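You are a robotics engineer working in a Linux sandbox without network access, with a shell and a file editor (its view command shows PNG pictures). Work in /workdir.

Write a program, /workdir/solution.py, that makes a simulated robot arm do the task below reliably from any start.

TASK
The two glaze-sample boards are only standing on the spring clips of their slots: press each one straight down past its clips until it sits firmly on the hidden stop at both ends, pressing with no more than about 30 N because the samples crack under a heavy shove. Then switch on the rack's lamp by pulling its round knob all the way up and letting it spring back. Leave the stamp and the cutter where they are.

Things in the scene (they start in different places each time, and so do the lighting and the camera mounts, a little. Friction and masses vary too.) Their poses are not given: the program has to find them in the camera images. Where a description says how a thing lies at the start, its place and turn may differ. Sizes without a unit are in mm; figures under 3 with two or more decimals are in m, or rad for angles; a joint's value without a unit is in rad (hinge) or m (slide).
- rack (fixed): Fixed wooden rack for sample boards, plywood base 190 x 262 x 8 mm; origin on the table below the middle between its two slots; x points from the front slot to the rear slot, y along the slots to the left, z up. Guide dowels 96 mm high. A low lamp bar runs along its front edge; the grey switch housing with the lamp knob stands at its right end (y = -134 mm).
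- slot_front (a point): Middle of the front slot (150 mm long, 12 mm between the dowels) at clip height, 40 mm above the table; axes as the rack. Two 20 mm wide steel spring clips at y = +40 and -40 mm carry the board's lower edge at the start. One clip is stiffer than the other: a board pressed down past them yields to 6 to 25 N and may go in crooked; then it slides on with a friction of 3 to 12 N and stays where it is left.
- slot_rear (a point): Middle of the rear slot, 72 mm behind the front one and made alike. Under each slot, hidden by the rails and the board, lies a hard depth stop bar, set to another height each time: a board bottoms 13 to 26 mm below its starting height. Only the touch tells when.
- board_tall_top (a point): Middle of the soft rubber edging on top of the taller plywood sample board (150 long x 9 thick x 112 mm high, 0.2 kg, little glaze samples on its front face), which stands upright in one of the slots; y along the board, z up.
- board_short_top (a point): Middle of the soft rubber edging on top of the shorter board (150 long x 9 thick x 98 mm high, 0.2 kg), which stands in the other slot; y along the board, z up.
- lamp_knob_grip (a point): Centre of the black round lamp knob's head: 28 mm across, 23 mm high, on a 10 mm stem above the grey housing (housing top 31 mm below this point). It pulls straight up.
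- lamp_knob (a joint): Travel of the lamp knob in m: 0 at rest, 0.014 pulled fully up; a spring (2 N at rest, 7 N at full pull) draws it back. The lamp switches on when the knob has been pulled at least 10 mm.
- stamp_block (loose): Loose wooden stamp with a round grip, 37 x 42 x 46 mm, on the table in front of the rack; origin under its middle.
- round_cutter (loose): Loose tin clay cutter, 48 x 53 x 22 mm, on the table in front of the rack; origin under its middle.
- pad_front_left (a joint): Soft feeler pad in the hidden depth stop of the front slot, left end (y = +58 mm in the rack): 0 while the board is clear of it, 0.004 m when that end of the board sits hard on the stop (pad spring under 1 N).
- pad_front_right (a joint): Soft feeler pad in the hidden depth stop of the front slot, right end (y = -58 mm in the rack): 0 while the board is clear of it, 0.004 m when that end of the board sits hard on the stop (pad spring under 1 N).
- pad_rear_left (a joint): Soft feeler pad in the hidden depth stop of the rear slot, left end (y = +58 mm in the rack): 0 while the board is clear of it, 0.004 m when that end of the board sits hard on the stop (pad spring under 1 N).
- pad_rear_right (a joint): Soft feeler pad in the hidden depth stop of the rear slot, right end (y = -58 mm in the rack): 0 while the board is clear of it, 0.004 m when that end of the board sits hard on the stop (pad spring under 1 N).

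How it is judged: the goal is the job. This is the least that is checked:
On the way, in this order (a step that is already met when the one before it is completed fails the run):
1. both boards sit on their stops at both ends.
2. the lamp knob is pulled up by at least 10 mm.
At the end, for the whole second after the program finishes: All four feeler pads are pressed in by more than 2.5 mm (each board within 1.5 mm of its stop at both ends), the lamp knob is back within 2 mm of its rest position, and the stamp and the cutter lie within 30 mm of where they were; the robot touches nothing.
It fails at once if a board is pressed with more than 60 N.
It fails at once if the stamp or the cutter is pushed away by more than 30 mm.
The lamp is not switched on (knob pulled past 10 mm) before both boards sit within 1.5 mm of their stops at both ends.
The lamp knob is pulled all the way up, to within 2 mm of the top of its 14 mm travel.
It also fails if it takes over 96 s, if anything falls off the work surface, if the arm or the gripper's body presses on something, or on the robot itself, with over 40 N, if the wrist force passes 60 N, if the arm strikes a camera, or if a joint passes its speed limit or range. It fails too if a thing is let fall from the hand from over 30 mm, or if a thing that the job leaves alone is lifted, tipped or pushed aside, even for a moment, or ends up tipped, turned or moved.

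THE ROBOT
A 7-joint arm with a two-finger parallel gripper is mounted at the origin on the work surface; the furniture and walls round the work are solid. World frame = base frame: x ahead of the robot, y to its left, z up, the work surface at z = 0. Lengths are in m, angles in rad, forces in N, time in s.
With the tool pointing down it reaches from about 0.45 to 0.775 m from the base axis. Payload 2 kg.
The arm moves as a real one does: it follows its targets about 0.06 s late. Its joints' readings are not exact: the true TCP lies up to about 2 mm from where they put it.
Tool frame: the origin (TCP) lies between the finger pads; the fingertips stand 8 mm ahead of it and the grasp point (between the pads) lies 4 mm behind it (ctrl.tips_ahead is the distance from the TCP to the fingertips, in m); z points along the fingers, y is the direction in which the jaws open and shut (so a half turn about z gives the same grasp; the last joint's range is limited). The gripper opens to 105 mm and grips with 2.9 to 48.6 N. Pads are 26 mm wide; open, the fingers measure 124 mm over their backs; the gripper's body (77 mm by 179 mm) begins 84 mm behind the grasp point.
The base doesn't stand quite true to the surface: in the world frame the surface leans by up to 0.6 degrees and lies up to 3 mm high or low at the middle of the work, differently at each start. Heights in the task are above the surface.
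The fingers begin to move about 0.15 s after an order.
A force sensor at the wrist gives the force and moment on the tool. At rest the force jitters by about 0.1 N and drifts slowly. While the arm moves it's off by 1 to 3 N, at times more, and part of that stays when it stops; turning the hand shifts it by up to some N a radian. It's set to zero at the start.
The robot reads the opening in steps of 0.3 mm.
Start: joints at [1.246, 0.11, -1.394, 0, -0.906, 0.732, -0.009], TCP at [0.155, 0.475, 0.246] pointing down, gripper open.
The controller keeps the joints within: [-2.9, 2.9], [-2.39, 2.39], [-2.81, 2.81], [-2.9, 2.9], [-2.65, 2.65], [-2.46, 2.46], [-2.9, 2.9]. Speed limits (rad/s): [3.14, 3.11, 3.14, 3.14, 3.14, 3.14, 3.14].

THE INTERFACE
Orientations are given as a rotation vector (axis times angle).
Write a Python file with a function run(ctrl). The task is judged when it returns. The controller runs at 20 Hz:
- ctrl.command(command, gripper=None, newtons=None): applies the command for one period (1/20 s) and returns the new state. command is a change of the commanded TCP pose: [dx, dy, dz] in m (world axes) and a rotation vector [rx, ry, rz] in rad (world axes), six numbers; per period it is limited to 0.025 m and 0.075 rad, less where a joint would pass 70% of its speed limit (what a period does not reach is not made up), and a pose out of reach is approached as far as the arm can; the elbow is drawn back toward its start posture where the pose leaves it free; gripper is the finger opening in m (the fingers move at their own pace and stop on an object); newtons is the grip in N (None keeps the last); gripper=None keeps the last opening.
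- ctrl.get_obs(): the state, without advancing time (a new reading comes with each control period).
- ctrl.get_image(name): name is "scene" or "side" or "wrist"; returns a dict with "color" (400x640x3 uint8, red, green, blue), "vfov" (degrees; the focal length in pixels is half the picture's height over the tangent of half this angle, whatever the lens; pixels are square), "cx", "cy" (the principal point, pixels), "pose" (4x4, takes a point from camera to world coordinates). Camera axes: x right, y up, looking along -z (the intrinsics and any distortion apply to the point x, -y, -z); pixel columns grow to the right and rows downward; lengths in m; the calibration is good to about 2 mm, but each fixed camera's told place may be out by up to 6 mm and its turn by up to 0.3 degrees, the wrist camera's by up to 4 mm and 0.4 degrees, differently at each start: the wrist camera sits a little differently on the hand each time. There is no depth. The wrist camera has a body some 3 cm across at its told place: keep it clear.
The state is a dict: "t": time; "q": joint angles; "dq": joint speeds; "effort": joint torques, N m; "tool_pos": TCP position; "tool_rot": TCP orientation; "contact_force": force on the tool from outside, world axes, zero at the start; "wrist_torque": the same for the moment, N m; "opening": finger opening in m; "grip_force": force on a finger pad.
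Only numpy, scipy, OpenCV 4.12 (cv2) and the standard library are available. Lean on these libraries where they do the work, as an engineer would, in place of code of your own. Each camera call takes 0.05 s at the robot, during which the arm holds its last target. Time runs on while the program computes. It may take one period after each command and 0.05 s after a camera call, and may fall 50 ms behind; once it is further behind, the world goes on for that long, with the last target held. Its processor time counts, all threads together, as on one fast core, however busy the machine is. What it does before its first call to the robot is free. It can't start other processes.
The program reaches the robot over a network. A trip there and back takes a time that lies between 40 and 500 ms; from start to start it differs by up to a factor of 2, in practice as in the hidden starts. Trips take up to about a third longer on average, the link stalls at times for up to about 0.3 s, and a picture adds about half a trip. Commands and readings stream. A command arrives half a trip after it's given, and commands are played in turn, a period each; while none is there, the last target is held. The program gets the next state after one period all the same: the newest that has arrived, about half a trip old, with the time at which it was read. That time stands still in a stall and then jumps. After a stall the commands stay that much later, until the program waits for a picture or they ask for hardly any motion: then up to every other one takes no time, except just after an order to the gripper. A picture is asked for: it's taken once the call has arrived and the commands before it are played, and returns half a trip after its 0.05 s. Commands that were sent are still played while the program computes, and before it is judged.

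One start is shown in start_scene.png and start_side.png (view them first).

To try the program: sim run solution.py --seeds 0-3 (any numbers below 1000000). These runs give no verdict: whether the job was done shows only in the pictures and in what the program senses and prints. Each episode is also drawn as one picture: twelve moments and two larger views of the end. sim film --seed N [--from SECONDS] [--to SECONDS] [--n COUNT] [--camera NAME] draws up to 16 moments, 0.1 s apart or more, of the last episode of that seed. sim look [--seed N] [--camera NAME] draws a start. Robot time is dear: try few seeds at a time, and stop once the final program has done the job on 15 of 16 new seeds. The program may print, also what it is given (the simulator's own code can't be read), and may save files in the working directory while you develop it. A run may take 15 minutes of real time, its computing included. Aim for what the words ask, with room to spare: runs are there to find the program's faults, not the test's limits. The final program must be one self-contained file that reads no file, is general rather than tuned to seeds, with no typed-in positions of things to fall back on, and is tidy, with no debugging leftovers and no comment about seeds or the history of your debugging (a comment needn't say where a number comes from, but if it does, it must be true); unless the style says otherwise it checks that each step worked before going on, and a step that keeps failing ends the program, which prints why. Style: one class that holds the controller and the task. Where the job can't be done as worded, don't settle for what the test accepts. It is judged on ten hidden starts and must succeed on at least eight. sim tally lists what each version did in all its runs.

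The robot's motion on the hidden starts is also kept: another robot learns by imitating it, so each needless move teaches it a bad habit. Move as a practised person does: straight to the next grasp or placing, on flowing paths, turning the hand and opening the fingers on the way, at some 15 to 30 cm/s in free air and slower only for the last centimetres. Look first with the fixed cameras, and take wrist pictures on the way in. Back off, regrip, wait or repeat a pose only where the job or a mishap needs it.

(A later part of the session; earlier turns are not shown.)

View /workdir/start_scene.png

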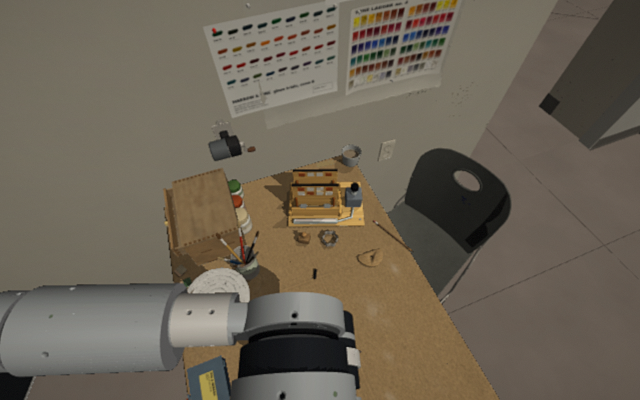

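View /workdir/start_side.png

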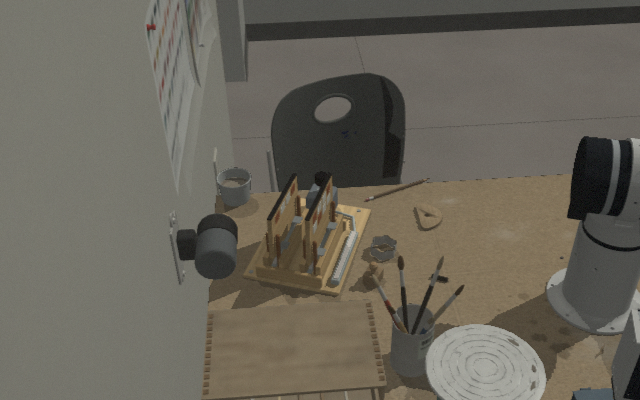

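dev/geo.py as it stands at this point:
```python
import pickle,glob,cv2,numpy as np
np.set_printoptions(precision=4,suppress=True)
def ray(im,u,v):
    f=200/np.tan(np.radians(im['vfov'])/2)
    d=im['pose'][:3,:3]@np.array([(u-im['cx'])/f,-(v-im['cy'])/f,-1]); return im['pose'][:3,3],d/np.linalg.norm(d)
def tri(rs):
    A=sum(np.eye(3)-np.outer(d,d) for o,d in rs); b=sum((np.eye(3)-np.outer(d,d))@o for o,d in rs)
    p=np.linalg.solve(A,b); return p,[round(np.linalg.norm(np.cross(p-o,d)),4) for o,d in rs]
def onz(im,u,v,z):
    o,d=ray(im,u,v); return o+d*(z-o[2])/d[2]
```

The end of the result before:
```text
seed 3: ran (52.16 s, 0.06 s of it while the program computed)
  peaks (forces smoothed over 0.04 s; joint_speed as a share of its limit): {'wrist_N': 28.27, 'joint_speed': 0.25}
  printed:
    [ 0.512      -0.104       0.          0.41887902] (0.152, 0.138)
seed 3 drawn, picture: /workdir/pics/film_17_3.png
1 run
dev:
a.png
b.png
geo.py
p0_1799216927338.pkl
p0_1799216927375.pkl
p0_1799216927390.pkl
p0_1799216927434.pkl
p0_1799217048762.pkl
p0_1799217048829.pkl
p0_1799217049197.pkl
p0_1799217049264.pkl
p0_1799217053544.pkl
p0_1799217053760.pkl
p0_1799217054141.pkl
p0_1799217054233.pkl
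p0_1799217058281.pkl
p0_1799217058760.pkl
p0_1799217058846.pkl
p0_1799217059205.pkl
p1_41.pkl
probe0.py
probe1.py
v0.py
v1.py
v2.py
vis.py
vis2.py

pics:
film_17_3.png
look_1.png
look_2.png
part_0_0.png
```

View /workdir/pics/film_17_3.png

```bash
cd /workdir; python3 -c "import matplotlib" ; cat > dev/v3.py <<'E'
from geo import *
from scipy.spatial.transform import Rotation as R
L,ims,p,tops=pickle.load(open('dev/p1_41.pkl','rb'))
I=[i['color'] for i in ims[2:]]; I+=[I[0]*0]*(12-len(I))
cv2.imwrite('dev/a.png',np.vstack([np.hstack(I[i:i+3]) for i in range(0,12,3)])[...,::-1])
M=R.from_euler('z',p[3]).as_matrix()
np.set_printoptions(precision=2,suppress=True,linewidth=200)
Rg=R.from_euler('z',p[3])*R.from_matrix(np.diag([-1.,1,-1]))
for i,o in enumerate(L):
    if i%5==0: print(i,'%.2f'%o['t'],o['tag'],'%.2f'%(o['cmd'][2]*1e3),(o['tool_pos']-o['cmd'])@M*1e3,o['contact_force']@M,o['wrist_torque']@M,np.degrees((R.from_rotvec(o['tool_rot'])*Rg.inv()).as_rotvec()@M),'%.1f %.1f'%(o['opening']*1e3,o['grip_force']))
E
python3 dev/v3.py
```

View /workdir/dev/a.png

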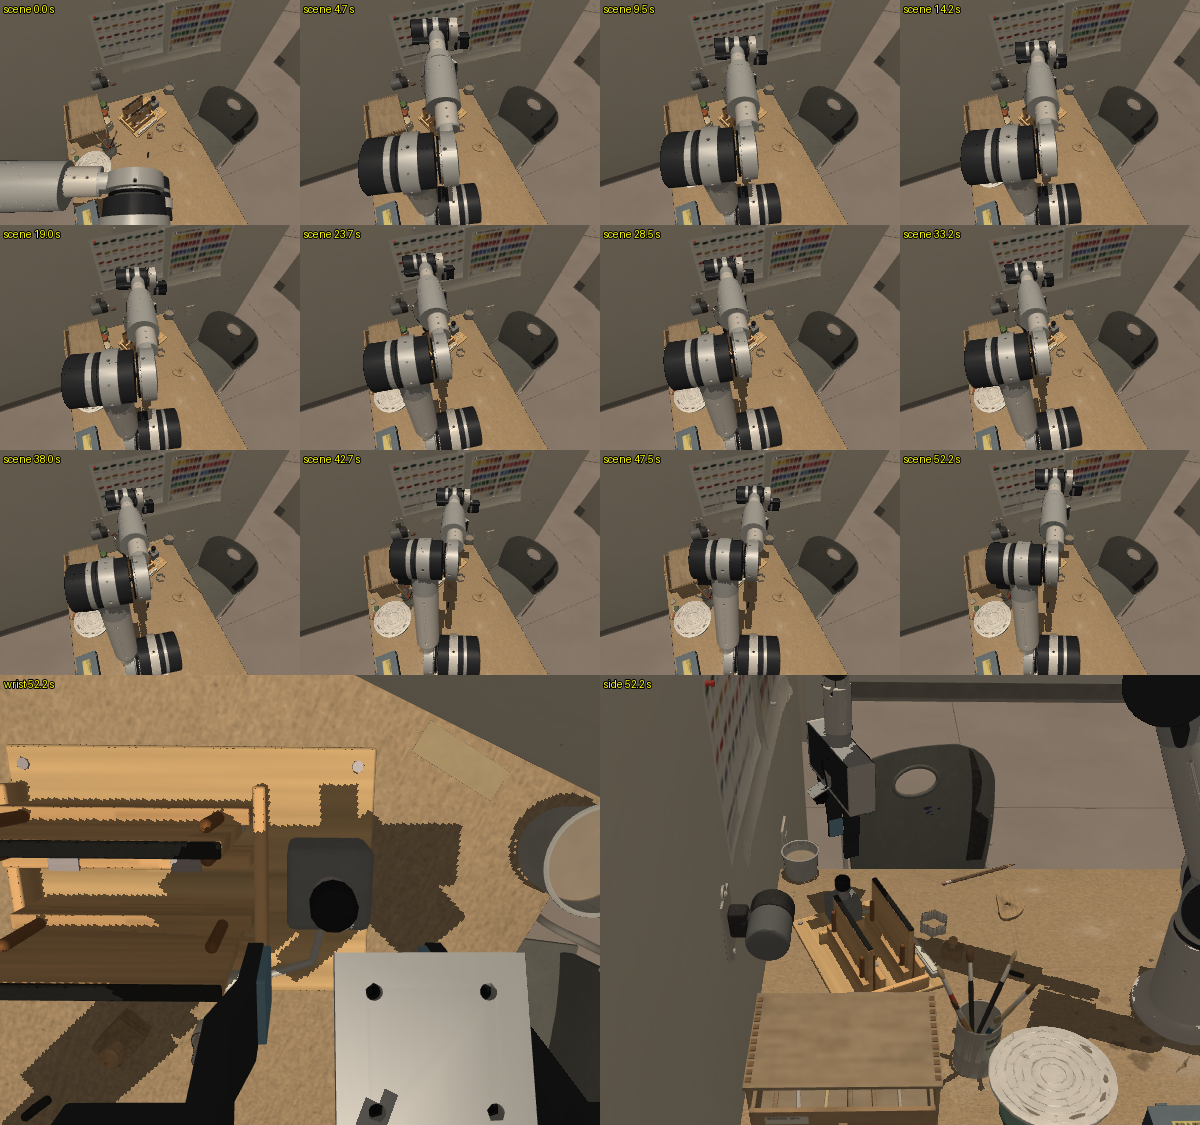

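```text
0 0.36 move 245.87 [-0.02  0.01 -0.  ] [-0.07 -0.1  -0.06] [-0.01 -0.   -0.  ] [-0.03  0.08 47.91] 105.2 0.0
5 0.61 move 245.84 [-2.79  2.59  0.03] [-0.   -0.02  0.13] [ 0.01  0.   -0.  ] [-0.03  0.08 47.91] 105.2 0.0
10 0.86 move 245.71 [-8.27  8.19  0.17] [ 0.47  1.2  -0.41] [0.02 0.02 0.  ] [-0.03  0.08 47.36] 105.2 0.0
15 1.11 move 245.42 [-13.66  15.58   0.45] [ 0.62 -0.29 -0.95] [0.02 0.02 0.01] [-0.02  0.08 45.59] 105.2 0.0
20 1.36 move 244.98 [-17.6   25.26   0.9 ] [-1.09 -0.98  1.39] [0.03 0.01 0.01] [-0.02  0.08 42.6 ] 105.2 0.0
25 1.61 move 244.39 [-17.19  35.82   2.46] [-1.12 -0.41  2.42] [ 0.02  0.01 -0.01] [ 0.02 -0.1  38.36] 105.2 0.0
30 1.85 move 243.69 [-13.43  46.98   2.94] [-1.24 -2.28  0.28] [ 0.01 -0.01  0.  ] [ 0.02 -0.17 33.26] 105.2 0.0
35 2.11 move 242.94 [-4.08 48.39  2.94] [-0.96  1.57  0.81] [ 0.01 -0.01  0.  ] [-0.01 -0.19 27.07] 105.2 0.0
40 2.36 move 242.18 [ 5.29 47.13  2.94] [ 1.55  0.38 -0.68] [-0.02 -0.02 -0.  ] [-0.04 -0.21 20.84] 105.2 0.0
45 2.61 move 241.48 [12.62 40.73  2.93] [ 0.43 -1.19 -2.27] [-0.02 -0.01  0.01] [-0.07 -0.22 14.83] 105.2 0.0
50 2.85 move 240.89 [16.7  33.36  2.91] [ 1.17 -2.36 -0.17] [-0.03 -0.    0.  ] [-0.1  -0.22  9.66] 105.2 0.0
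55 3.11 move 240.45 [14.49 20.27  2.83] [-2.04  0.75 -1.01] [-0.04  0.    0.  ] [-0.13 -0.22  5.21] 105.2 0.0
60 3.35 move 240.16 [10.76 11.41  2.78] [-0.78 -2.11 -0.94] [-0.03  0.02  0.01] [-0.15 -0.21  2.28] 105.2 0.0
65 3.61 move 240.03 [4.42 3.89 1.38] [-0.47 -1.23 -0.15] [-0.02  0.03  0.02] [-0.1  -0.14  0.59] 105.2 0.0
70 3.85 move 240.00 [1.06 0.2  0.92] [-0.43 -1.44 -0.24] [-0.01  0.02  0.02] [-0.09 -0.12  0.05] 105.2 0.0
75 4.25 hold 240.00 [0.12 0.04 0.65] [-0.   -1.01 -0.24] [-0.  0.  0.] [-0.04 -0.06  0.02] 105.2 0.0
80 4.64 move 238.40 [0.05 0.09 2.17] [-0.2  -0.98 -0.07] [-0.01  0.    0.01] [-0.03 -0.05  0.02] 105.2 0.0
85 4.89 move 220.95 [-1.15  1.05 12.12] [ 0.2  -0.17 -0.34] [0.01 0.03 0.01] [0.02 0.02 0.02] 105.2 0.0
90 5.14 move 194.11 [-0.03  0.75 14.23] [ 0.09 -1.4   0.06] [-0.01  0.    0.  ] [-0.06 -0.19  0.01] 105.2 0.0
95 5.38 move 180.51 [-0.44  0.5   4.38] [ 0.63 -1.68 -0.13] [-0.01  0.01  0.02] [ 0.07 -0.03 -0.04] 105.2 0.0
100 5.64 hold 180.00 [0.04 0.11 0.49] [ 0.03 -1.51 -0.3 ] [-0.02  0.01  0.01] [ 0.02 -0.09 -0.04] 105.2 0.0
105 5.88 hold 180.00 [0.05 0.11 0.5 ] [ 0.16 -1.25 -0.27] [-0.02  0.    0.02] [ 0.02 -0.09 -0.04] 105.2 0.0
110 6.29 press 179.00 [ 0.32 -0.11  1.55] [ 0.06 -1.18 -0.18] [-0.02 -0.01  0.01] [-0.01 -0.13 -0.04] 105.2 0.0
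115 6.54 press 178.00 [0.06 0.09 1.37] [-0.31 -1.1  -0.24] [-0.01  0.02  0.01] [ 0.01 -0.1  -0.03] 105.2 0.0
120 6.79 press 177.00 [0.15 0.03 1.05] [ 0.06 -1.2  -0.18] [-0.01  0.    0.01] [ 0.01 -0.1  -0.03] 105.2 0.0
125 7.03 press 176.00 [0.12 0.05 1.12] [-0.28 -1.47 -0.26] [-0.01  0.02  0.02] [ 0.01 -0.1  -0.03] 105.2 0.0
130 7.28 press 175.00 [0.11 0.06 1.12] [-0.1  -1.65 -0.12] [-0.01 -0.    0.01] [ 0.01 -0.1  -0.03] 105.2 0.0
135 7.53 press 174.00 [0.1  0.07 1.25] [-0.   -1.55 -0.35] [-0.02  0.01  0.01] [ 0.01 -0.09 -0.03] 105.2 0.0
140 7.79 press 173.00 [0.11 0.06 1.22] [-0.34 -1.46 -0.26] [-0.01  0.01  0.01] [ 0.01 -0.1  -0.03] 105.2 0.0
145 8.04 press 172.00 [0.11 0.07 1.22] [-0.12 -1.3  -0.11] [-0.02  0.01  0.01] [ 0.01 -0.09 -0.03] 105.2 0.0
150 8.29 press 171.00 [0.11 0.06 1.23] [-0.19 -1.24 -0.08] [-0.01  0.01  0.  ] [ 0.01 -0.1  -0.03] 105.2 0.0
155 8.54 press 170.00 [0.11 0.06 1.23] [-0.19 -1.47 -0.34] [-0.01  0.    0.01] [ 0.01 -0.1  -0.03] 105.2 0.0
160 8.79 press 169.00 [0.12 0.06 1.23] [-0.05 -1.15 -0.27] [-0.01  0.01  0.01] [ 0.01 -0.1  -0.03] 105.2 0.0
165 9.04 press 168.00 [0.15 0.11 1.23] [ 0.11 -1.   -0.28] [-0.02  0.    0.01] [ 0.01 -0.1  -0.02] 105.2 0.0
170 9.28 press 167.00 [0.42 0.47 1.29] [-0.47 -1.35 -0.29] [-0.01  0.    0.01] [ 0.01 -0.09  0.03] 105.2 0.0
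175 9.53 press 166.00 [0.43 0.47 1.26] [-0.29 -1.27  0.09] [-0.02  0.    0.  ] [ 0.01 -0.1   0.03] 105.2 0.0
180 9.79 press 165.00 [0.42 0.47 1.23] [-0.18 -1.12 -0.1 ] [-0.01  0.01  0.01] [ 0.01 -0.1   0.02] 105.2 0.0
185 10.04 press 164.00 [0.42 0.48 1.22] [-0.02 -1.06 -0.23] [-0.02  0.    0.01] [ 0.01 -0.09  0.02] 105.2 0.0
190 10.28 press 163.00 [0.43 0.47 1.25] [-0.31 -1.67  0.02] [-0.01  0.01  0.  ] [ 0.01 -0.1   0.02] 105.2 0.0
195 10.53 press 162.00 [0.43 0.47 1.26] [-0.22 -1.25 -0.04] [-0.01  0.01  0.01] [ 0.01 -0.1   0.01] 105.2 0.0
200 10.79 press 161.00 [0.43 0.47 1.23] [-0.28 -1.07 -0.39] [-0.01  0.    0.01] [ 0.01 -0.1   0.01] 105.2 0.0
205 11.04 press 160.00 [0.38 0.41 1.22] [-0.14 -1.1  -0.09] [-0.01  0.    0.02] [ 0.   -0.09  0.02] 105.2 0.0
210 11.29 press 159.00 [ 0.36 -0.04  1.53] [-0.24 -0.79  2.  ] [-0.03 -0.01  0.02] [-0.06 -0.09  0.02] 105.2 1.1
215 11.54 press 158.00 [ 0.58 -0.16  2.33] [-0.32  0.29  8.08] [ 0.39 -0.03  0.02] [-0.09 -0.13  0.02] 105.2 4.2
220 11.79 press 157.00 [ 0.8  -0.31  3.12] [-0.42  0.77 12.16] [ 0.77 -0.04  0.01] [-0.12 -0.17  0.02] 105.2 6.2
225 12.03 press 156.00 [ 0.99 -0.53  2.7 ] [-0.31 -1.23  6.9 ] [0.09 0.02 0.01] [-0.15 -0.2   0.02] 105.2 3.7
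230 12.29 press 155.00 [ 0.86 -0.46  2.07] [-0.29 -1.67  4.59] [-0.13  0.02  0.02] [-0.13 -0.17  0.02] 105.2 2.3
235 12.54 press 154.00 [ 0.39 -0.1   1.28] [-0.05 -2.43  2.08] [-0.38 -0.   -0.01] [-0.07 -0.09  0.02] 105.2 1.1
240 12.79 press 153.00 [-0.12  0.32  1.  ] [-0.16 -2.09  1.16] [-0.24  0.01  0.01] [-0.   -0.01  0.02] 105.2 0.6
245 13.03 press 152.00 [-0.06  0.29  1.09] [-0.02 -1.65  0.53] [-0.11 -0.    0.01] [-0.01 -0.02  0.02] 105.2 0.4
250 13.29 press 151.00 [0.08 0.19 1.25] [-0.4  -1.56  0.76] [-0.03 -0.01  0.  ] [-0.03 -0.05  0.02] 105.2 0.5
255 13.54 press 150.00 [0.11 0.17 1.25] [-0.21 -1.2   0.31] [ 0.01 -0.03  0.  ] [-0.03 -0.05  0.02] 105.2 0.5
260 13.78 press 149.00 [0.14 0.15 1.3 ] [-0.14 -1.41  1.13] [ 0.03 -0.05  0.02] [-0.03 -0.05  0.02] 105.2 0.5
265 14.04 press 148.00 [0.17 0.13 1.27] [ 0.06 -0.88  0.91] [ 0.04 -0.06  0.01] [-0.04 -0.06  0.02] 105.2 0.5
270 14.29 press 147.00 [0.19 0.11 1.27] [ 0.44 -1.13  0.61] [ 0.03 -0.07  0.01] [-0.04 -0.06  0.02] 105.2 0.5
275 14.53 press 146.00 [0.2  0.1  1.31] [ 0.21 -1.1   0.71] [ 0.02 -0.09  0.01] [-0.04 -0.06  0.02] 105.2 0.5
280 14.79 press 145.00 [0.22 0.09 1.27] [ 0.17 -1.01  0.73] [ 0.02 -0.1   0.01] [-0.04 -0.07  0.02] 105.2 0.5
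285 14.93 press 144.00 [0.2  0.09 1.5 ] [ 0.13 -1.36  0.81] [-0.02 -0.11  0.  ] [-0.04 -0.06  0.02] 105.2 0.5
290 15.29 press 143.00 [0.66 0.12 1.92] [ 0.13 -1.69  1.59] [-0.07 -0.13  0.04] [-0.05 -0.14  0.02] 105.2 0.8
295 15.54 press 142.00 [0.39 0.17 1.18] [ 0.86 -1.88  1.51] [-0.1  -0.16  0.06] [-0.01 -0.1   0.01] 105.2 0.9
300 15.78 press 141.00 [0.08 0.12 1.27] [ 1.08 -1.44  1.73] [-0.01 -0.18  0.07] [ 0.01 -0.08 -0.02] 105.2 1.0
305 16.04 press 140.00 [0.12 0.11 1.34] [ 0.53 -0.47  4.56] [ 0.17 -0.19  0.11] [ 0.01 -0.09 -0.01] 105.2 2.3
310 16.29 press 139.00 [0.21 0.1  2.21] [ 0.54  1.77 10.12] [ 0.57 -0.19  0.12] [ 0.   -0.11 -0.01] 105.2 5.1
315 16.54 press 138.00 [0.91 0.11 3.1 ] [ 0.2   2.83 14.88] [ 0.68 -0.18  0.17] [-0.01 -0.22 -0.02] 105.2 7.5
320 16.79 press 137.20 [1.04 0.1  3.79] [-0.69  4.21 20.34] [ 0.85 -0.    0.19] [-0.01 -0.24 -0.02] 105.2 10.3
325 17.04 press 136.70 [1.06 0.1  4.25] [-1.29  4.81 23.32] [0.97 0.1  0.19] [-0.02 -0.25 -0.02] 105.2 11.7
330 17.29 press 136.20 [1.11 0.1  4.7 ] [-1.61  5.31 25.82] [1.07 0.18 0.18] [-0.02 -0.26 -0.02] 105.2 13.1
335 17.53 hold 136.20 [1.15 0.09 4.67] [-1.85  5.56 27.19] [1.09 0.21 0.19] [-0.02 -0.26 -0.02] 105.2 13.7
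340 17.79 hold 136.20 [1.15 0.09 4.67] [-1.8   5.8  27.16] [1.1  0.22 0.19] [-0.02 -0.26 -0.02] 105.2 13.7
345 18.04 hold 136.20 [1.15 0.09 4.67] [-1.86  5.62 27.15] [1.11 0.22 0.2 ] [-0.02 -0.26 -0.02] 105.2 13.7
350 18.46 unload 137.20 [1.15 0.09 3.67] [-1.78  5.76 27.17] [1.11 0.23 0.18] [-0.02 -0.26 -0.02] 105.2 13.7
355 18.72 unload 138.20 [1.14 0.09 2.67] [-1.87  5.64 27.3 ] [1.11 0.22 0.2 ] [-0.02 -0.26 -0.02] 105.2 13.7
360 18.97 unload 139.20 [1.15 0.09 1.68] [-1.74  5.8  27.26] [1.1  0.21 0.19] [-0.02 -0.26 -0.02] 105.2 13.7
365 19.21 unload 140.20 [1.15 0.1  0.67] [-1.71  5.68 27.17] [1.11 0.21 0.19] [-0.02 -0.26 -0.02] 105.2 13.7
370 19.46 move 147.36 [ 1.12  0.1  -6.46] [-0.87  4.59 23.5 ] [0.82 0.03 0.19] [-0.01 -0.25 -0.02] 105.2 11.9
375 19.72 move 169.05 [ -1.29   1.89 -17.3 ] [-0.07 -1.05 -0.74] [-0.01  0.02  0.01] [ 0.38  0.26 -0.03] 105.2 0.0
380 19.97 move 179.91 [ 0.95  0.12 -2.59] [-0.94 -1.01  0.78] [-0.02  0.01  0.  ] [ 0.01 -0.2  -0.02] 105.2 0.0
385 20.22 move 180.00 [-3.65  0.47  0.53] [-0.37 -1.07 -0.8 ] [-0.    0.01  0.02] [ 0.06 -0.14 -0.02] 105.2 0.0
390 20.47 move 180.00 [-17.2   -0.27   2.83] [-0.94 -2.04  0.55] [-0.    0.04  0.02] [ 0.07 -0.14 -0.29] 105.2 0.0
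395 20.72 move 180.00 [-14.23   0.68   0.63] [-1.94 -1.25 -0.65] [-0.01 -0.01  0.01] [ 0.12 -0.08 -0.04] 105.2 0.0
400 20.97 move 180.00 [-2.29  0.36  0.31] [ 0.6  -1.13 -0.42] [-0.01 -0.01  0.01] [ 0.03 -0.06  0.04] 105.2 0.0
405 21.22 hold 180.00 [0.22 0.31 0.49] [-0.12 -1.35 -0.26] [-0.    0.02  0.  ] [ 0.01 -0.05  0.01] 105.2 0.0
410 21.62 press 179.80 [0.23 0.3  0.7 ] [-0.28 -1.45 -0.26] [-0.01  0.01  0.01] [ 0.01 -0.05  0.01] 105.2 0.0
415 21.87 press 178.80 [0.22 0.3  1.7 ] [-0.32 -1.46 -0.25] [-0.01  0.    0.01] [ 0.01 -0.05  0.01] 105.2 0.0
420 22.12 press 177.80 [ 0.8  -0.08  2.78] [-0.29 -1.75 -0.32] [-0.02  0.01  0.02] [-0.05 -0.14  0.01] 105.2 0.0
425 22.37 press 176.80 [0.65 0.02 2.49] [-0.12 -0.87 -0.17] [-0.    0.01  0.  ] [-0.06 -0.16  0.01] 105.2 0.0
430 22.61 press 175.80 [0.47 0.14 1.71] [ 0.04 -1.62  0.04] [-0.02  0.01  0.01] [-0.04 -0.13  0.01] 105.2 0.0
435 22.87 press 174.80 [0.29 0.26 1.16] [-0.02 -1.15 -0.44] [0.   0.01 0.01] [-0.01 -0.09  0.01] 105.2 0.0
440 23.11 press 173.80 [0.27 0.27 1.15] [ 0.01 -1.24 -0.2 ] [-0.    0.    0.01] [-0.01 -0.08  0.01] 105.2 0.0
445 23.37 press 172.80 [0.26 0.28 1.1 ] [ 0.28 -1.6   0.02] [-0.01  0.    0.02] [-0.01 -0.08  0.01] 105.2 0.0
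450 23.62 press 171.80 [0.26 0.28 1.1 ] [ 0.2  -1.32 -0.21] [-0.01  0.01  0.01] [-0.01 -0.08  0.01] 105.2 0.0
455 23.86 press 170.80 [0.25 0.28 1.13] [ 0.27 -0.99 -0.21] [-0.01  0.01  0.01] [-0.01 -0.08  0.01] 105.2 0.0
460 24.12 press 169.80 [0.25 0.28 1.1 ] [-0.   -1.18 -0.25] [-0.01  0.01  0.01] [-0.01 -0.08  0.01] 105.2 0.0
465 24.37 press 168.80 [0.26 0.28 1.1 ] [-0.02 -1.23 -0.1 ] [-0.01  0.01  0.01] [-0.01 -0.08  0.01] 105.2 0.0
470 24.62 press 167.80 [0.26 0.28 1.1 ] [ 0.16 -1.26  0.14] [-0.01 -0.01  0.01] [-0.01 -0.08  0.01] 105.2 0.0
475 24.87 press 166.80 [0.25 0.28 1.09] [ 0.06 -1.2  -0.17] [-0.01  0.01  0.01] [-0.01 -0.08  0.01] 105.2 0.0
480 25.12 press 165.80 [0.26 0.28 1.1 ] [ 0.15 -1.01 -0.35] [-0.    0.01  0.01] [-0.01 -0.08  0.01] 105.2 0.0
485 25.37 press 164.80 [0.25 0.28 1.09] [ 0.22 -1.35  0.14] [-0.01  0.    0.01] [-0.01 -0.08  0.01] 105.2 0.0
490 25.62 press 163.80 [0.25 0.28 1.1 ] [ 0.08 -1.42 -0.27] [-0.01  0.   -0.  ] [-0.01 -0.08  0.01] 105.2 0.0
495 25.87 press 162.80 [0.25 0.28 1.1 ] [-0.13 -1.55 -0.09] [-0.01  0.    0.01] [-0.01 -0.08  0.01] 105.2 0.0
500 26.12 press 161.80 [0.25 0.28 1.1 ] [ 0.03 -1.05 -0.31] [0.   0.   0.02] [-0.01 -0.08  0.01] 105.2 0.0
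505 26.36 press 160.80 [0.25 0.28 1.13] [ 0.14 -1.29 -0.42] [-0.01  0.01  0.01] [-0.01 -0.08  0.01] 105.2 0.0
510 26.62 press 159.80 [0.25 0.28 1.1 ] [ 0.2  -1.35 -0.08] [-0.01  0.01  0.01] [-0.01 -0.08  0.01] 105.2 0.0
515 26.87 press 158.80 [0.25 0.28 1.1 ] [ 0.01 -1.4  -0.24] [-0.01  0.01  0.02] [-0.01 -0.08  0.01] 105.2 0.0
520 27.11 press 157.80 [0.25 0.28 1.13] [ 0.09 -1.54 -0.32] [-0.01 -0.    0.01] [-0.01 -0.08  0.01] 105.2 0.0
525 27.36 press 156.80 [0.25 0.28 1.13] [-0.11 -1.4  -0.34] [-0.02  0.01  0.01] [-0.01 -0.08  0.01] 105.2 0.0
530 27.62 press 155.80 [0.25 0.28 1.1 ] [ 0.14 -1.68 -0.49] [-0.01  0.    0.01] [-0.01 -0.08  0.01] 105.2 0.0
535 27.87 press 154.80 [0.25 0.28 1.1 ] [-0.21 -1.54 -0.26] [-0.01 -0.01  0.02] [-0.01 -0.08  0.01] 105.2 0.0
540 28.12 press 153.80 [0.25 0.28 1.09] [-0.23 -1.65 -0.27] [-0.01 -0.01  0.01] [-0.01 -0.08  0.01] 105.2 0.0
545 28.37 press 152.80 [0.25 0.28 1.1 ] [-0.15 -1.25 -0.03] [-0.01  0.01  0.01] [-0.01 -0.08  0.01] 105.2 0.0
550 28.62 press 151.80 [0.25 0.28 1.1 ] [ 0.07 -1.29 -0.42] [-0.    0.    0.01] [-0.01 -0.08  0.01] 105.2 0.0
555 28.87 press 150.80 [0.25 0.28 1.1 ] [ 0.07 -1.04 -0.31] [-0.02  0.01  0.01] [-0.01 -0.08  0.01] 105.2 0.0
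560 29.12 press 149.80 [0.25 0.28 1.09] [ 0.08 -1.52 -0.2 ] [-0.02  0.    0.  ] [-0.01 -0.08  0.01] 105.2 0.0
565 29.36 press 148.80 [0.25 0.29 1.13] [-0.12 -1.41  0.09] [-0.01  0.01  0.01] [-0.01 -0.08  0.01] 105.2 0.0
570 29.62 press 147.80 [0.25 0.28 1.1 ] [ 0.14 -1.1  -0.2 ] [-0.02 -0.01  0.01] [-0.01 -0.08  0.01] 105.2 0.0
575 29.85 press 146.80 [0.24 0.29 1.25] [ 0.28 -1.33 -0.08] [-0.01  0.01 -0.  ] [-0.01 -0.08  0.01] 105.2 0.0
580 30.12 press 145.80 [0.46 0.15 1.43] [ 0.27 -0.99  2.  ] [-0.03 -0.01  0.01] [-0.03 -0.11  0.01] 105.2 0.9
585 30.37 press 144.80 [0.72 0.02 2.22] [-0.01  0.42  7.51] [ 0.3  -0.03  0.01] [-0.05 -0.16  0.01] 105.2 3.8
590 30.62 press 143.80 [ 0.98 -0.13  3.04] [-0.28  0.8  11.3 ] [ 0.61 -0.03  0.01] [-0.08 -0.21  0.01] 105.2 5.7
595 30.87 press 142.80 [ 1.31 -0.42  3.05] [-0.06 -0.55  8.95] [0.13 0.01 0.01] [-0.13 -0.26  0.01] 105.2 4.5
600 31.12 press 141.80 [ 1.13 -0.35  2.27] [-0.54 -2.05  5.31] [-0.25  0.07  0.  ] [-0.11 -0.23  0.01] 105.2 2.7
605 31.36 press 140.80 [ 0.68 -0.11  1.57] [ 0.39 -2.11  2.65] [-0.25 -0.02  0.01] [-0.06 -0.16  0.  ] 105.2 1.6
610 31.61 press 139.80 [-0.2   0.02  0.93] [ 0.03 -1.85  1.52] [-0.21 -0.01  0.03] [ 0.01 -0.05 -0.02] 105.2 0.8
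615 31.86 press 138.80 [-0.24  0.07  1.01] [ 0.08 -1.4   0.92] [-0.03 -0.    0.02] [ 0.02 -0.04 -0.02] 105.2 0.6
620 32.11 press 137.80 [-0.14  0.02  1.16] [ 0.25 -1.28  1.36] [ 0.08 -0.03  0.02] [ 0.01 -0.06 -0.02] 105.2 0.6
625 32.36 press 136.80 [-0.04 -0.05  1.21] [-0.04 -0.94  0.96] [ 0.1  -0.04  0.01] [-0.   -0.07 -0.02] 105.2 0.6
630 32.62 press 135.80 [ 0.04 -0.1   1.2 ] [ 0.12 -1.32  1.11] [ 0.07 -0.06  0.  ] [-0.01 -0.08 -0.02] 105.2 0.7
635 32.83 press 134.80 [ 0.08 -0.13  1.35] [ 0.12 -0.93  1.32] [ 0.04 -0.07  0.02] [-0.01 -0.09 -0.02] 105.2 0.6
640 33.12 press 133.80 [ 0.11 -0.15  1.23] [ 0.39 -1.04  1.51] [ 0.01 -0.09  0.01] [-0.02 -0.1  -0.02] 105.2 0.6
645 33.35 press 132.80 [ 0.1  -0.14  1.3 ] [ 0.42 -1.72  1.32] [-0.03 -0.11  0.02] [-0.02 -0.1  -0.02] 105.2 0.6
650 33.62 press 131.80 [ 0.08 -0.13  1.22] [ 0.69 -1.35  0.97] [-0.03 -0.13  0.01] [-0.01 -0.09 -0.02] 105.2 0.6
655 33.87 press 130.80 [ 0.05 -0.11  1.21] [ 0.65 -1.09  0.98] [-0.04 -0.15  0.03] [-0.01 -0.09 -0.02] 105.2 0.6
660 34.12 press 129.80 [ 0.05 -0.11  1.23] [ 0.91 -1.43  1.42] [-0.02 -0.17  0.02] [-0.01 -0.09 -0.02] 105.2 0.7
665 34.37 press 128.80 [ 0.08 -0.13  1.3 ] [ 0.83 -1.25  1.77] [ 0.02 -0.2   0.01] [-0.01 -0.09 -0.02] 105.2 1.0
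670 34.61 press 127.80 [ 0.09 -0.13  1.3 ] [ 1.03 -1.28  2.03] [ 0.01 -0.21  0.04] [-0.01 -0.09 -0.03] 105.2 1.1
675 34.87 press 126.80 [ 0.09 -0.13  1.26] [ 1.01 -1.28  2.23] [ 0.   -0.22  0.05] [-0.01 -0.09 -0.03] 105.2 1.2
680 35.12 press 125.80 [ 0.11 -0.11  1.31] [ 0.99 -0.75  4.35] [ 0.08 -0.24  0.05] [-0.01 -0.1  -0.03] 105.2 2.3
685 35.36 press 124.80 [ 0.81 -0.04  2.17] [0.8  0.19 8.24] [ 0.14 -0.21 -0.03] [-0.06 -0.17 -0.01] 105.2 4.1
690 35.62 press 123.80 [ 1.17 -0.03  3.07] [ 0.35  1.65 13.04] [ 0.41 -0.16 -0.06] [-0.09 -0.21 -0.  ] 105.2 6.6
695 35.87 press 122.80 [ 1.22 -0.03  3.99] [-0.66  2.24 18.49] [ 0.58  0.05 -0.06] [-0.1  -0.23  0.  ] 105.2 9.2
700 36.12 press 122.30 [ 1.24 -0.04  4.43] [-1.51  3.05 22.09] [ 0.73  0.21 -0.06] [-0.1  -0.23  0.  ] 105.2 11.1
705 36.37 press 121.80 [ 1.27 -0.04  4.89] [-2.06  3.38 24.58] [ 0.82  0.3  -0.06] [-0.1  -0.24  0.  ] 105.2 12.3
710 36.62 hold 121.50 [ 1.31 -0.04  5.16] [-2.8   3.84 27.01] [ 0.91  0.39 -0.06] [-0.11 -0.25  0.  ] 105.2 13.5
715 36.87 hold 121.50 [ 1.31 -0.04  5.16] [-2.65  3.82 27.37] [ 0.93  0.41 -0.07] [-0.11 -0.25  0.  ] 105.2 13.7
720 36.95 hold 121.50 [ 1.31 -0.04  5.16] [-2.52  3.8  27.21] [ 0.94  0.41 -0.07] [-0.11 -0.25  0.  ] 105.2 13.7
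725 37.49 unload 121.90 [ 1.31 -0.04  4.76] [-2.46  3.81 27.32] [ 0.94  0.4  -0.07] [-0.11 -0.25  0.  ] 105.2 13.7
730 37.74 unload 122.90 [ 1.31 -0.04  3.76] [-2.59  3.78 27.28] [ 0.93  0.4  -0.07] [-0.11 -0.25  0.  ] 105.2 13.7
735 37.99 unload 123.90 [ 1.31 -0.05  2.76] [-2.45  3.66 27.54] [ 0.94  0.41 -0.07] [-0.11 -0.25  0.  ] 105.2 13.7
740 38.24 unload 124.90 [ 1.31 -0.04  1.76] [-2.66  3.7  27.24] [ 0.93  0.4  -0.06] [-0.11 -0.25  0.  ] 105.2 13.7
745 38.49 move 126.37 [ 1.31 -0.05  0.28] [-2.56  3.77 27.3 ] [ 0.94  0.41 -0.07] [-0.11 -0.25  0.  ] 105.2 13.7
750 38.74 move 146.43 [  0.27   0.55 -18.86] [-0.3  -1.25 -1.23] [-0.04 -0.03  0.01] [ 0.05 -0.    0.01] 105.2 0.0
755 38.99 move 174.36 [  0.22   0.6  -14.59] [-0.9  -1.46  1.08] [-0.02 -0.01  0.02] [0.06 0.02 0.01] 105.2 0.0
760 39.24 move 180.00 [0.95 0.21 0.49] [ 0.32 -1.46  0.22] [-0.01  0.01  0.01] [-0.07 -0.17  0.01] 105.2 0.0
765 39.49 move 180.00 [ 4.11 13.28  1.64] [ 0.6  -0.06 -0.94] [ 0.05 -0.02  0.01] [-0.04 -0.13  0.28] 96.8 0.0
770 39.74 move 180.00 [ 6.43 26.32  2.21] [-1.45  0.19 -0.28] [ 0.02 -0.    0.02] [ 0.02 -0.04  0.19] 61.6 0.0
775 39.99 move 180.00 [ 5.45 24.01  1.05] [ 0.03 -1.12  1.32] [-0.02  0.01  0.01] [ 0.06  0.   -0.02] 60.0 0.0
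780 40.24 move 180.00 [1.75 8.54 0.56] [-0.03 -0.29 -0.56] [-0.06  0.02  0.02] [ 0.02 -0.04 -0.11] 60.0 0.0
785 40.49 hold 180.00 [-0.11  0.05  0.59] [ 0.21 -1.39 -0.01] [-0.01 -0.01  0.01] [ 0.   -0.05 -0.02] 60.0 0.0
790 40.88 move 179.54 [ 0.   -0.06  1.08] [-0.07 -1.31  0.06] [-0.01  0.01  0.01] [-0.01 -0.07 -0.01] 60.0 0.0
795 41.10 move 166.30 [ 0.62 -0.72 14.3 ] [-0.53 -1.16  0.91] [0.01 0.03 0.01] [-0.11 -0.16 -0.01] 60.0 0.0
800 41.38 move 135.00 [ 0.67 -0.77 24.47] [-0.81 -2.01  0.47] [-0.02  0.01  0.02] [-0.13 -0.18 -0.01] 60.0 0.0
805 41.62 move 103.70 [-0.26  0.19 20.91] [-0.43 -2.17 -0.01] [-0.02 -0.    0.01] [ 0.03 -0.03 -0.02] 60.0 0.0
810 41.88 move 90.46 [-0.4   0.35  6.22] [-0.76 -2.24 -0.06] [-0.02 -0.01  0.01] [ 0.05 -0.   -0.02] 60.0 0.0
815 42.12 hold 90.00 [-0.08  0.01  0.47] [ 0.27 -1.43 -0.02] [-0.03  0.01  0.01] [-0.01 -0.06 -0.02] 60.0 0.0
820 42.38 hold 90.00 [-0.01 -0.06  0.47] [-0.18 -1.41 -0.11] [-0.02  0.01  0.02] [-0.02 -0.07 -0.02] 60.0 0.0
825 42.92 hold 90.00 [ 0.01 -0.09  0.47] [ 0.07 -1.47 -0.21] [-0.01  0.01  0.01] [-0.02 -0.08 -0.02] 58.1 0.0
830 43.17 hold 90.00 [ 0.26 -1.32  0.54] [-5.9  -7.01  0.66] [-0.99  1.13 -0.11] [-0.21 -0.15 -0.02] 27.4 15.0
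835 43.42 hold 90.00 [ 0.28 -1.3   0.53] [-6.33 -7.34  0.89] [-1.17  1.29 -0.11] [-0.21 -0.15 -0.02] 27.4 15.0
840 43.67 hold 90.00 [ 0.28 -1.3   0.53] [-6.11 -7.28  0.96] [-1.16  1.28 -0.1 ] [-0.21 -0.15 -0.02] 27.4 15.0
845 43.92 hold 90.00 [ 0.28 -1.31  0.54] [-6.27 -7.31  0.99] [-1.17  1.29 -0.11] [-0.21 -0.15 -0.02] 27.4 15.0
850 44.17 pull 91.25 [ 0.28 -1.3  -0.71] [-6.24 -7.39  1.06] [-1.17  1.29 -0.12] [-0.21 -0.15 -0.02] 27.4 15.0
855 44.42 pull 92.50 [ 0.28 -1.3  -1.96] [-6.26 -7.24  1.13] [-1.16  1.28 -0.1 ] [-0.21 -0.15 -0.02] 27.4 15.0
860 44.67 pull 93.75 [ 0.28 -1.3  -3.21] [-6.19 -7.28  1.03] [-1.17  1.29 -0.11] [-0.21 -0.15 -0.02] 27.4 15.0
865 44.92 pull 95.00 [ 0.26 -1.28 -4.47] [-5.5  -8.13  1.02] [-1.34  1.15 -0.11] [-0.21 -0.15 -0.02] 27.4 15.0
870 45.17 pull 96.25 [ 0.24 -1.27 -5.58] [-4.63 -9.3  -2.41] [-1.57  0.97 -0.13] [-0.2  -0.14 -0.02] 27.4 15.0
875 45.42 pull 97.50 [ 0.22 -1.25 -6.27] [-4.1  -9.58 -2.63] [-1.71  0.9  -0.12] [-0.17 -0.11 -0.02] 27.4 15.0
880 45.67 pull 98.75 [ 0.22 -1.26 -6.89] [-4.63 -9.78 -2.88] [-1.7   0.94 -0.12] [-0.14 -0.08 -0.02] 27.4 15.0
885 45.92 pull 100.00 [ 0.21 -1.26 -7.45] [-4.55 -9.84 -3.16] [-1.77  0.92 -0.12] [-0.12 -0.06 -0.02] 27.4 15.0
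890 46.17 pull 101.25 [ 0.2  -1.25 -7.31] [-4.51 -9.97 -3.98] [-1.78  0.94 -0.12] [-0.13 -0.07 -0.02] 27.4 15.0
895 46.42 pull 102.50 [ 0.19 -1.25 -7.38] [ -4.54 -10.29  -4.32] [-1.8   0.96 -0.12] [-0.13 -0.07 -0.02] 27.4 15.0
900 46.67 pull 103.75 [ 0.17 -1.24 -7.47] [ -4.32 -10.49  -4.74] [-1.85  0.96 -0.12] [-0.12 -0.06 -0.02] 27.4 15.0
905 46.92 pull 105.00 [ 0.16 -1.23 -7.61] [ -4.24 -10.62  -4.99] [-1.89  0.96 -0.11] [-0.12 -0.06 -0.02] 27.4 15.0
910 47.17 pull 106.25 [ 0.16 -1.23 -7.66] [ -4.07 -10.92  -5.42] [-1.92  0.96 -0.12] [-0.12 -0.06 -0.02] 27.4 15.0
915 47.42 pull 107.50 [ 0.15 -1.22 -7.76] [ -4.64 -10.59  -5.77] [-1.97  0.97 -0.13] [-0.12 -0.05 -0.02] 27.4 15.0
920 47.67 pull 108.75 [ 0.13 -1.22 -7.86] [ -4.67 -11.06  -6.29] [-2.    0.97 -0.13] [-0.11 -0.05 -0.02] 27.4 15.0
925 47.92 pull 110.00 [ 0.12 -1.22 -7.96] [ -4.07 -11.21  -6.62] [-2.04  0.98 -0.12] [-0.11 -0.05 -0.02] 27.4 15.0
930 48.17 pull 111.25 [ 0.11 -1.22 -8.06] [ -4.52 -11.27  -6.81] [-2.08  0.97 -0.12] [-0.11 -0.04 -0.02] 27.4 15.0
935 48.42 pull 112.50 [ 0.1  -1.2  -8.17] [ -3.96 -11.3   -7.37] [-2.11  0.97 -0.11] [-0.1  -0.04 -0.02] 27.4 15.0
940 48.67 hold 112.50 [ 0.09 -1.2  -7.8 ] [ -4.27 -11.56  -9.92] [-2.14  0.96 -0.12] [-0.1  -0.04 -0.02] 27.4 14.9
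945 49.06 hold 112.50 [ 0.09 -1.2  -7.8 ] [ -4.3  -11.37  -9.82] [-2.14  0.96 -0.12] [-0.1  -0.04 -0.02] 27.4 14.9
950 49.32 hold 112.50 [-1.24  0.72 -5.71] [ 0.13 -1.04  0.5 ] [ 0.01 -0.    0.01] [ 0.17  0.18 -0.01] 46.3 0.0
955 49.57 hold 112.50 [-0.26 -0.33 -0.58] [ 0.12 -1.4   0.02] [-0.   -0.    0.01] [-0.05 -0.03 -0.01] 60.0 0.0
960 49.82 move 119.49 [-0.47 -0.11 -5.78] [-0.15 -1.61 -0.39] [-0.01  0.01  0.01] [-0.02 -0.   -0.01] 60.0 0.0
965 50.07 move 146.25 [ -0.13   0.26 -14.72] [-0.8  -0.39 -0.29] [-0.02  0.01  0.01] [ 0.03 -0.05 -0.02] 60.0 0.0
970 50.31 move 173.01 [  0.35  -0.25 -10.94] [-0.07 -0.73 -0.35] [-0.01 -0.    0.01] [-0.07 -0.15 -0.02] 60.0 0.0
975 50.57 move 180.00 [ 0.36 -0.26  0.23] [-0.36 -0.91  0.44] [-0.01  0.01  0.01] [-0.06 -0.14 -0.01] 60.0 0.0
Traceback (most recent call last):
  File "<string>", line 1, in <module>
    import matplotlib
ModuleNotFoundError: No module named 'matplotlib'
```

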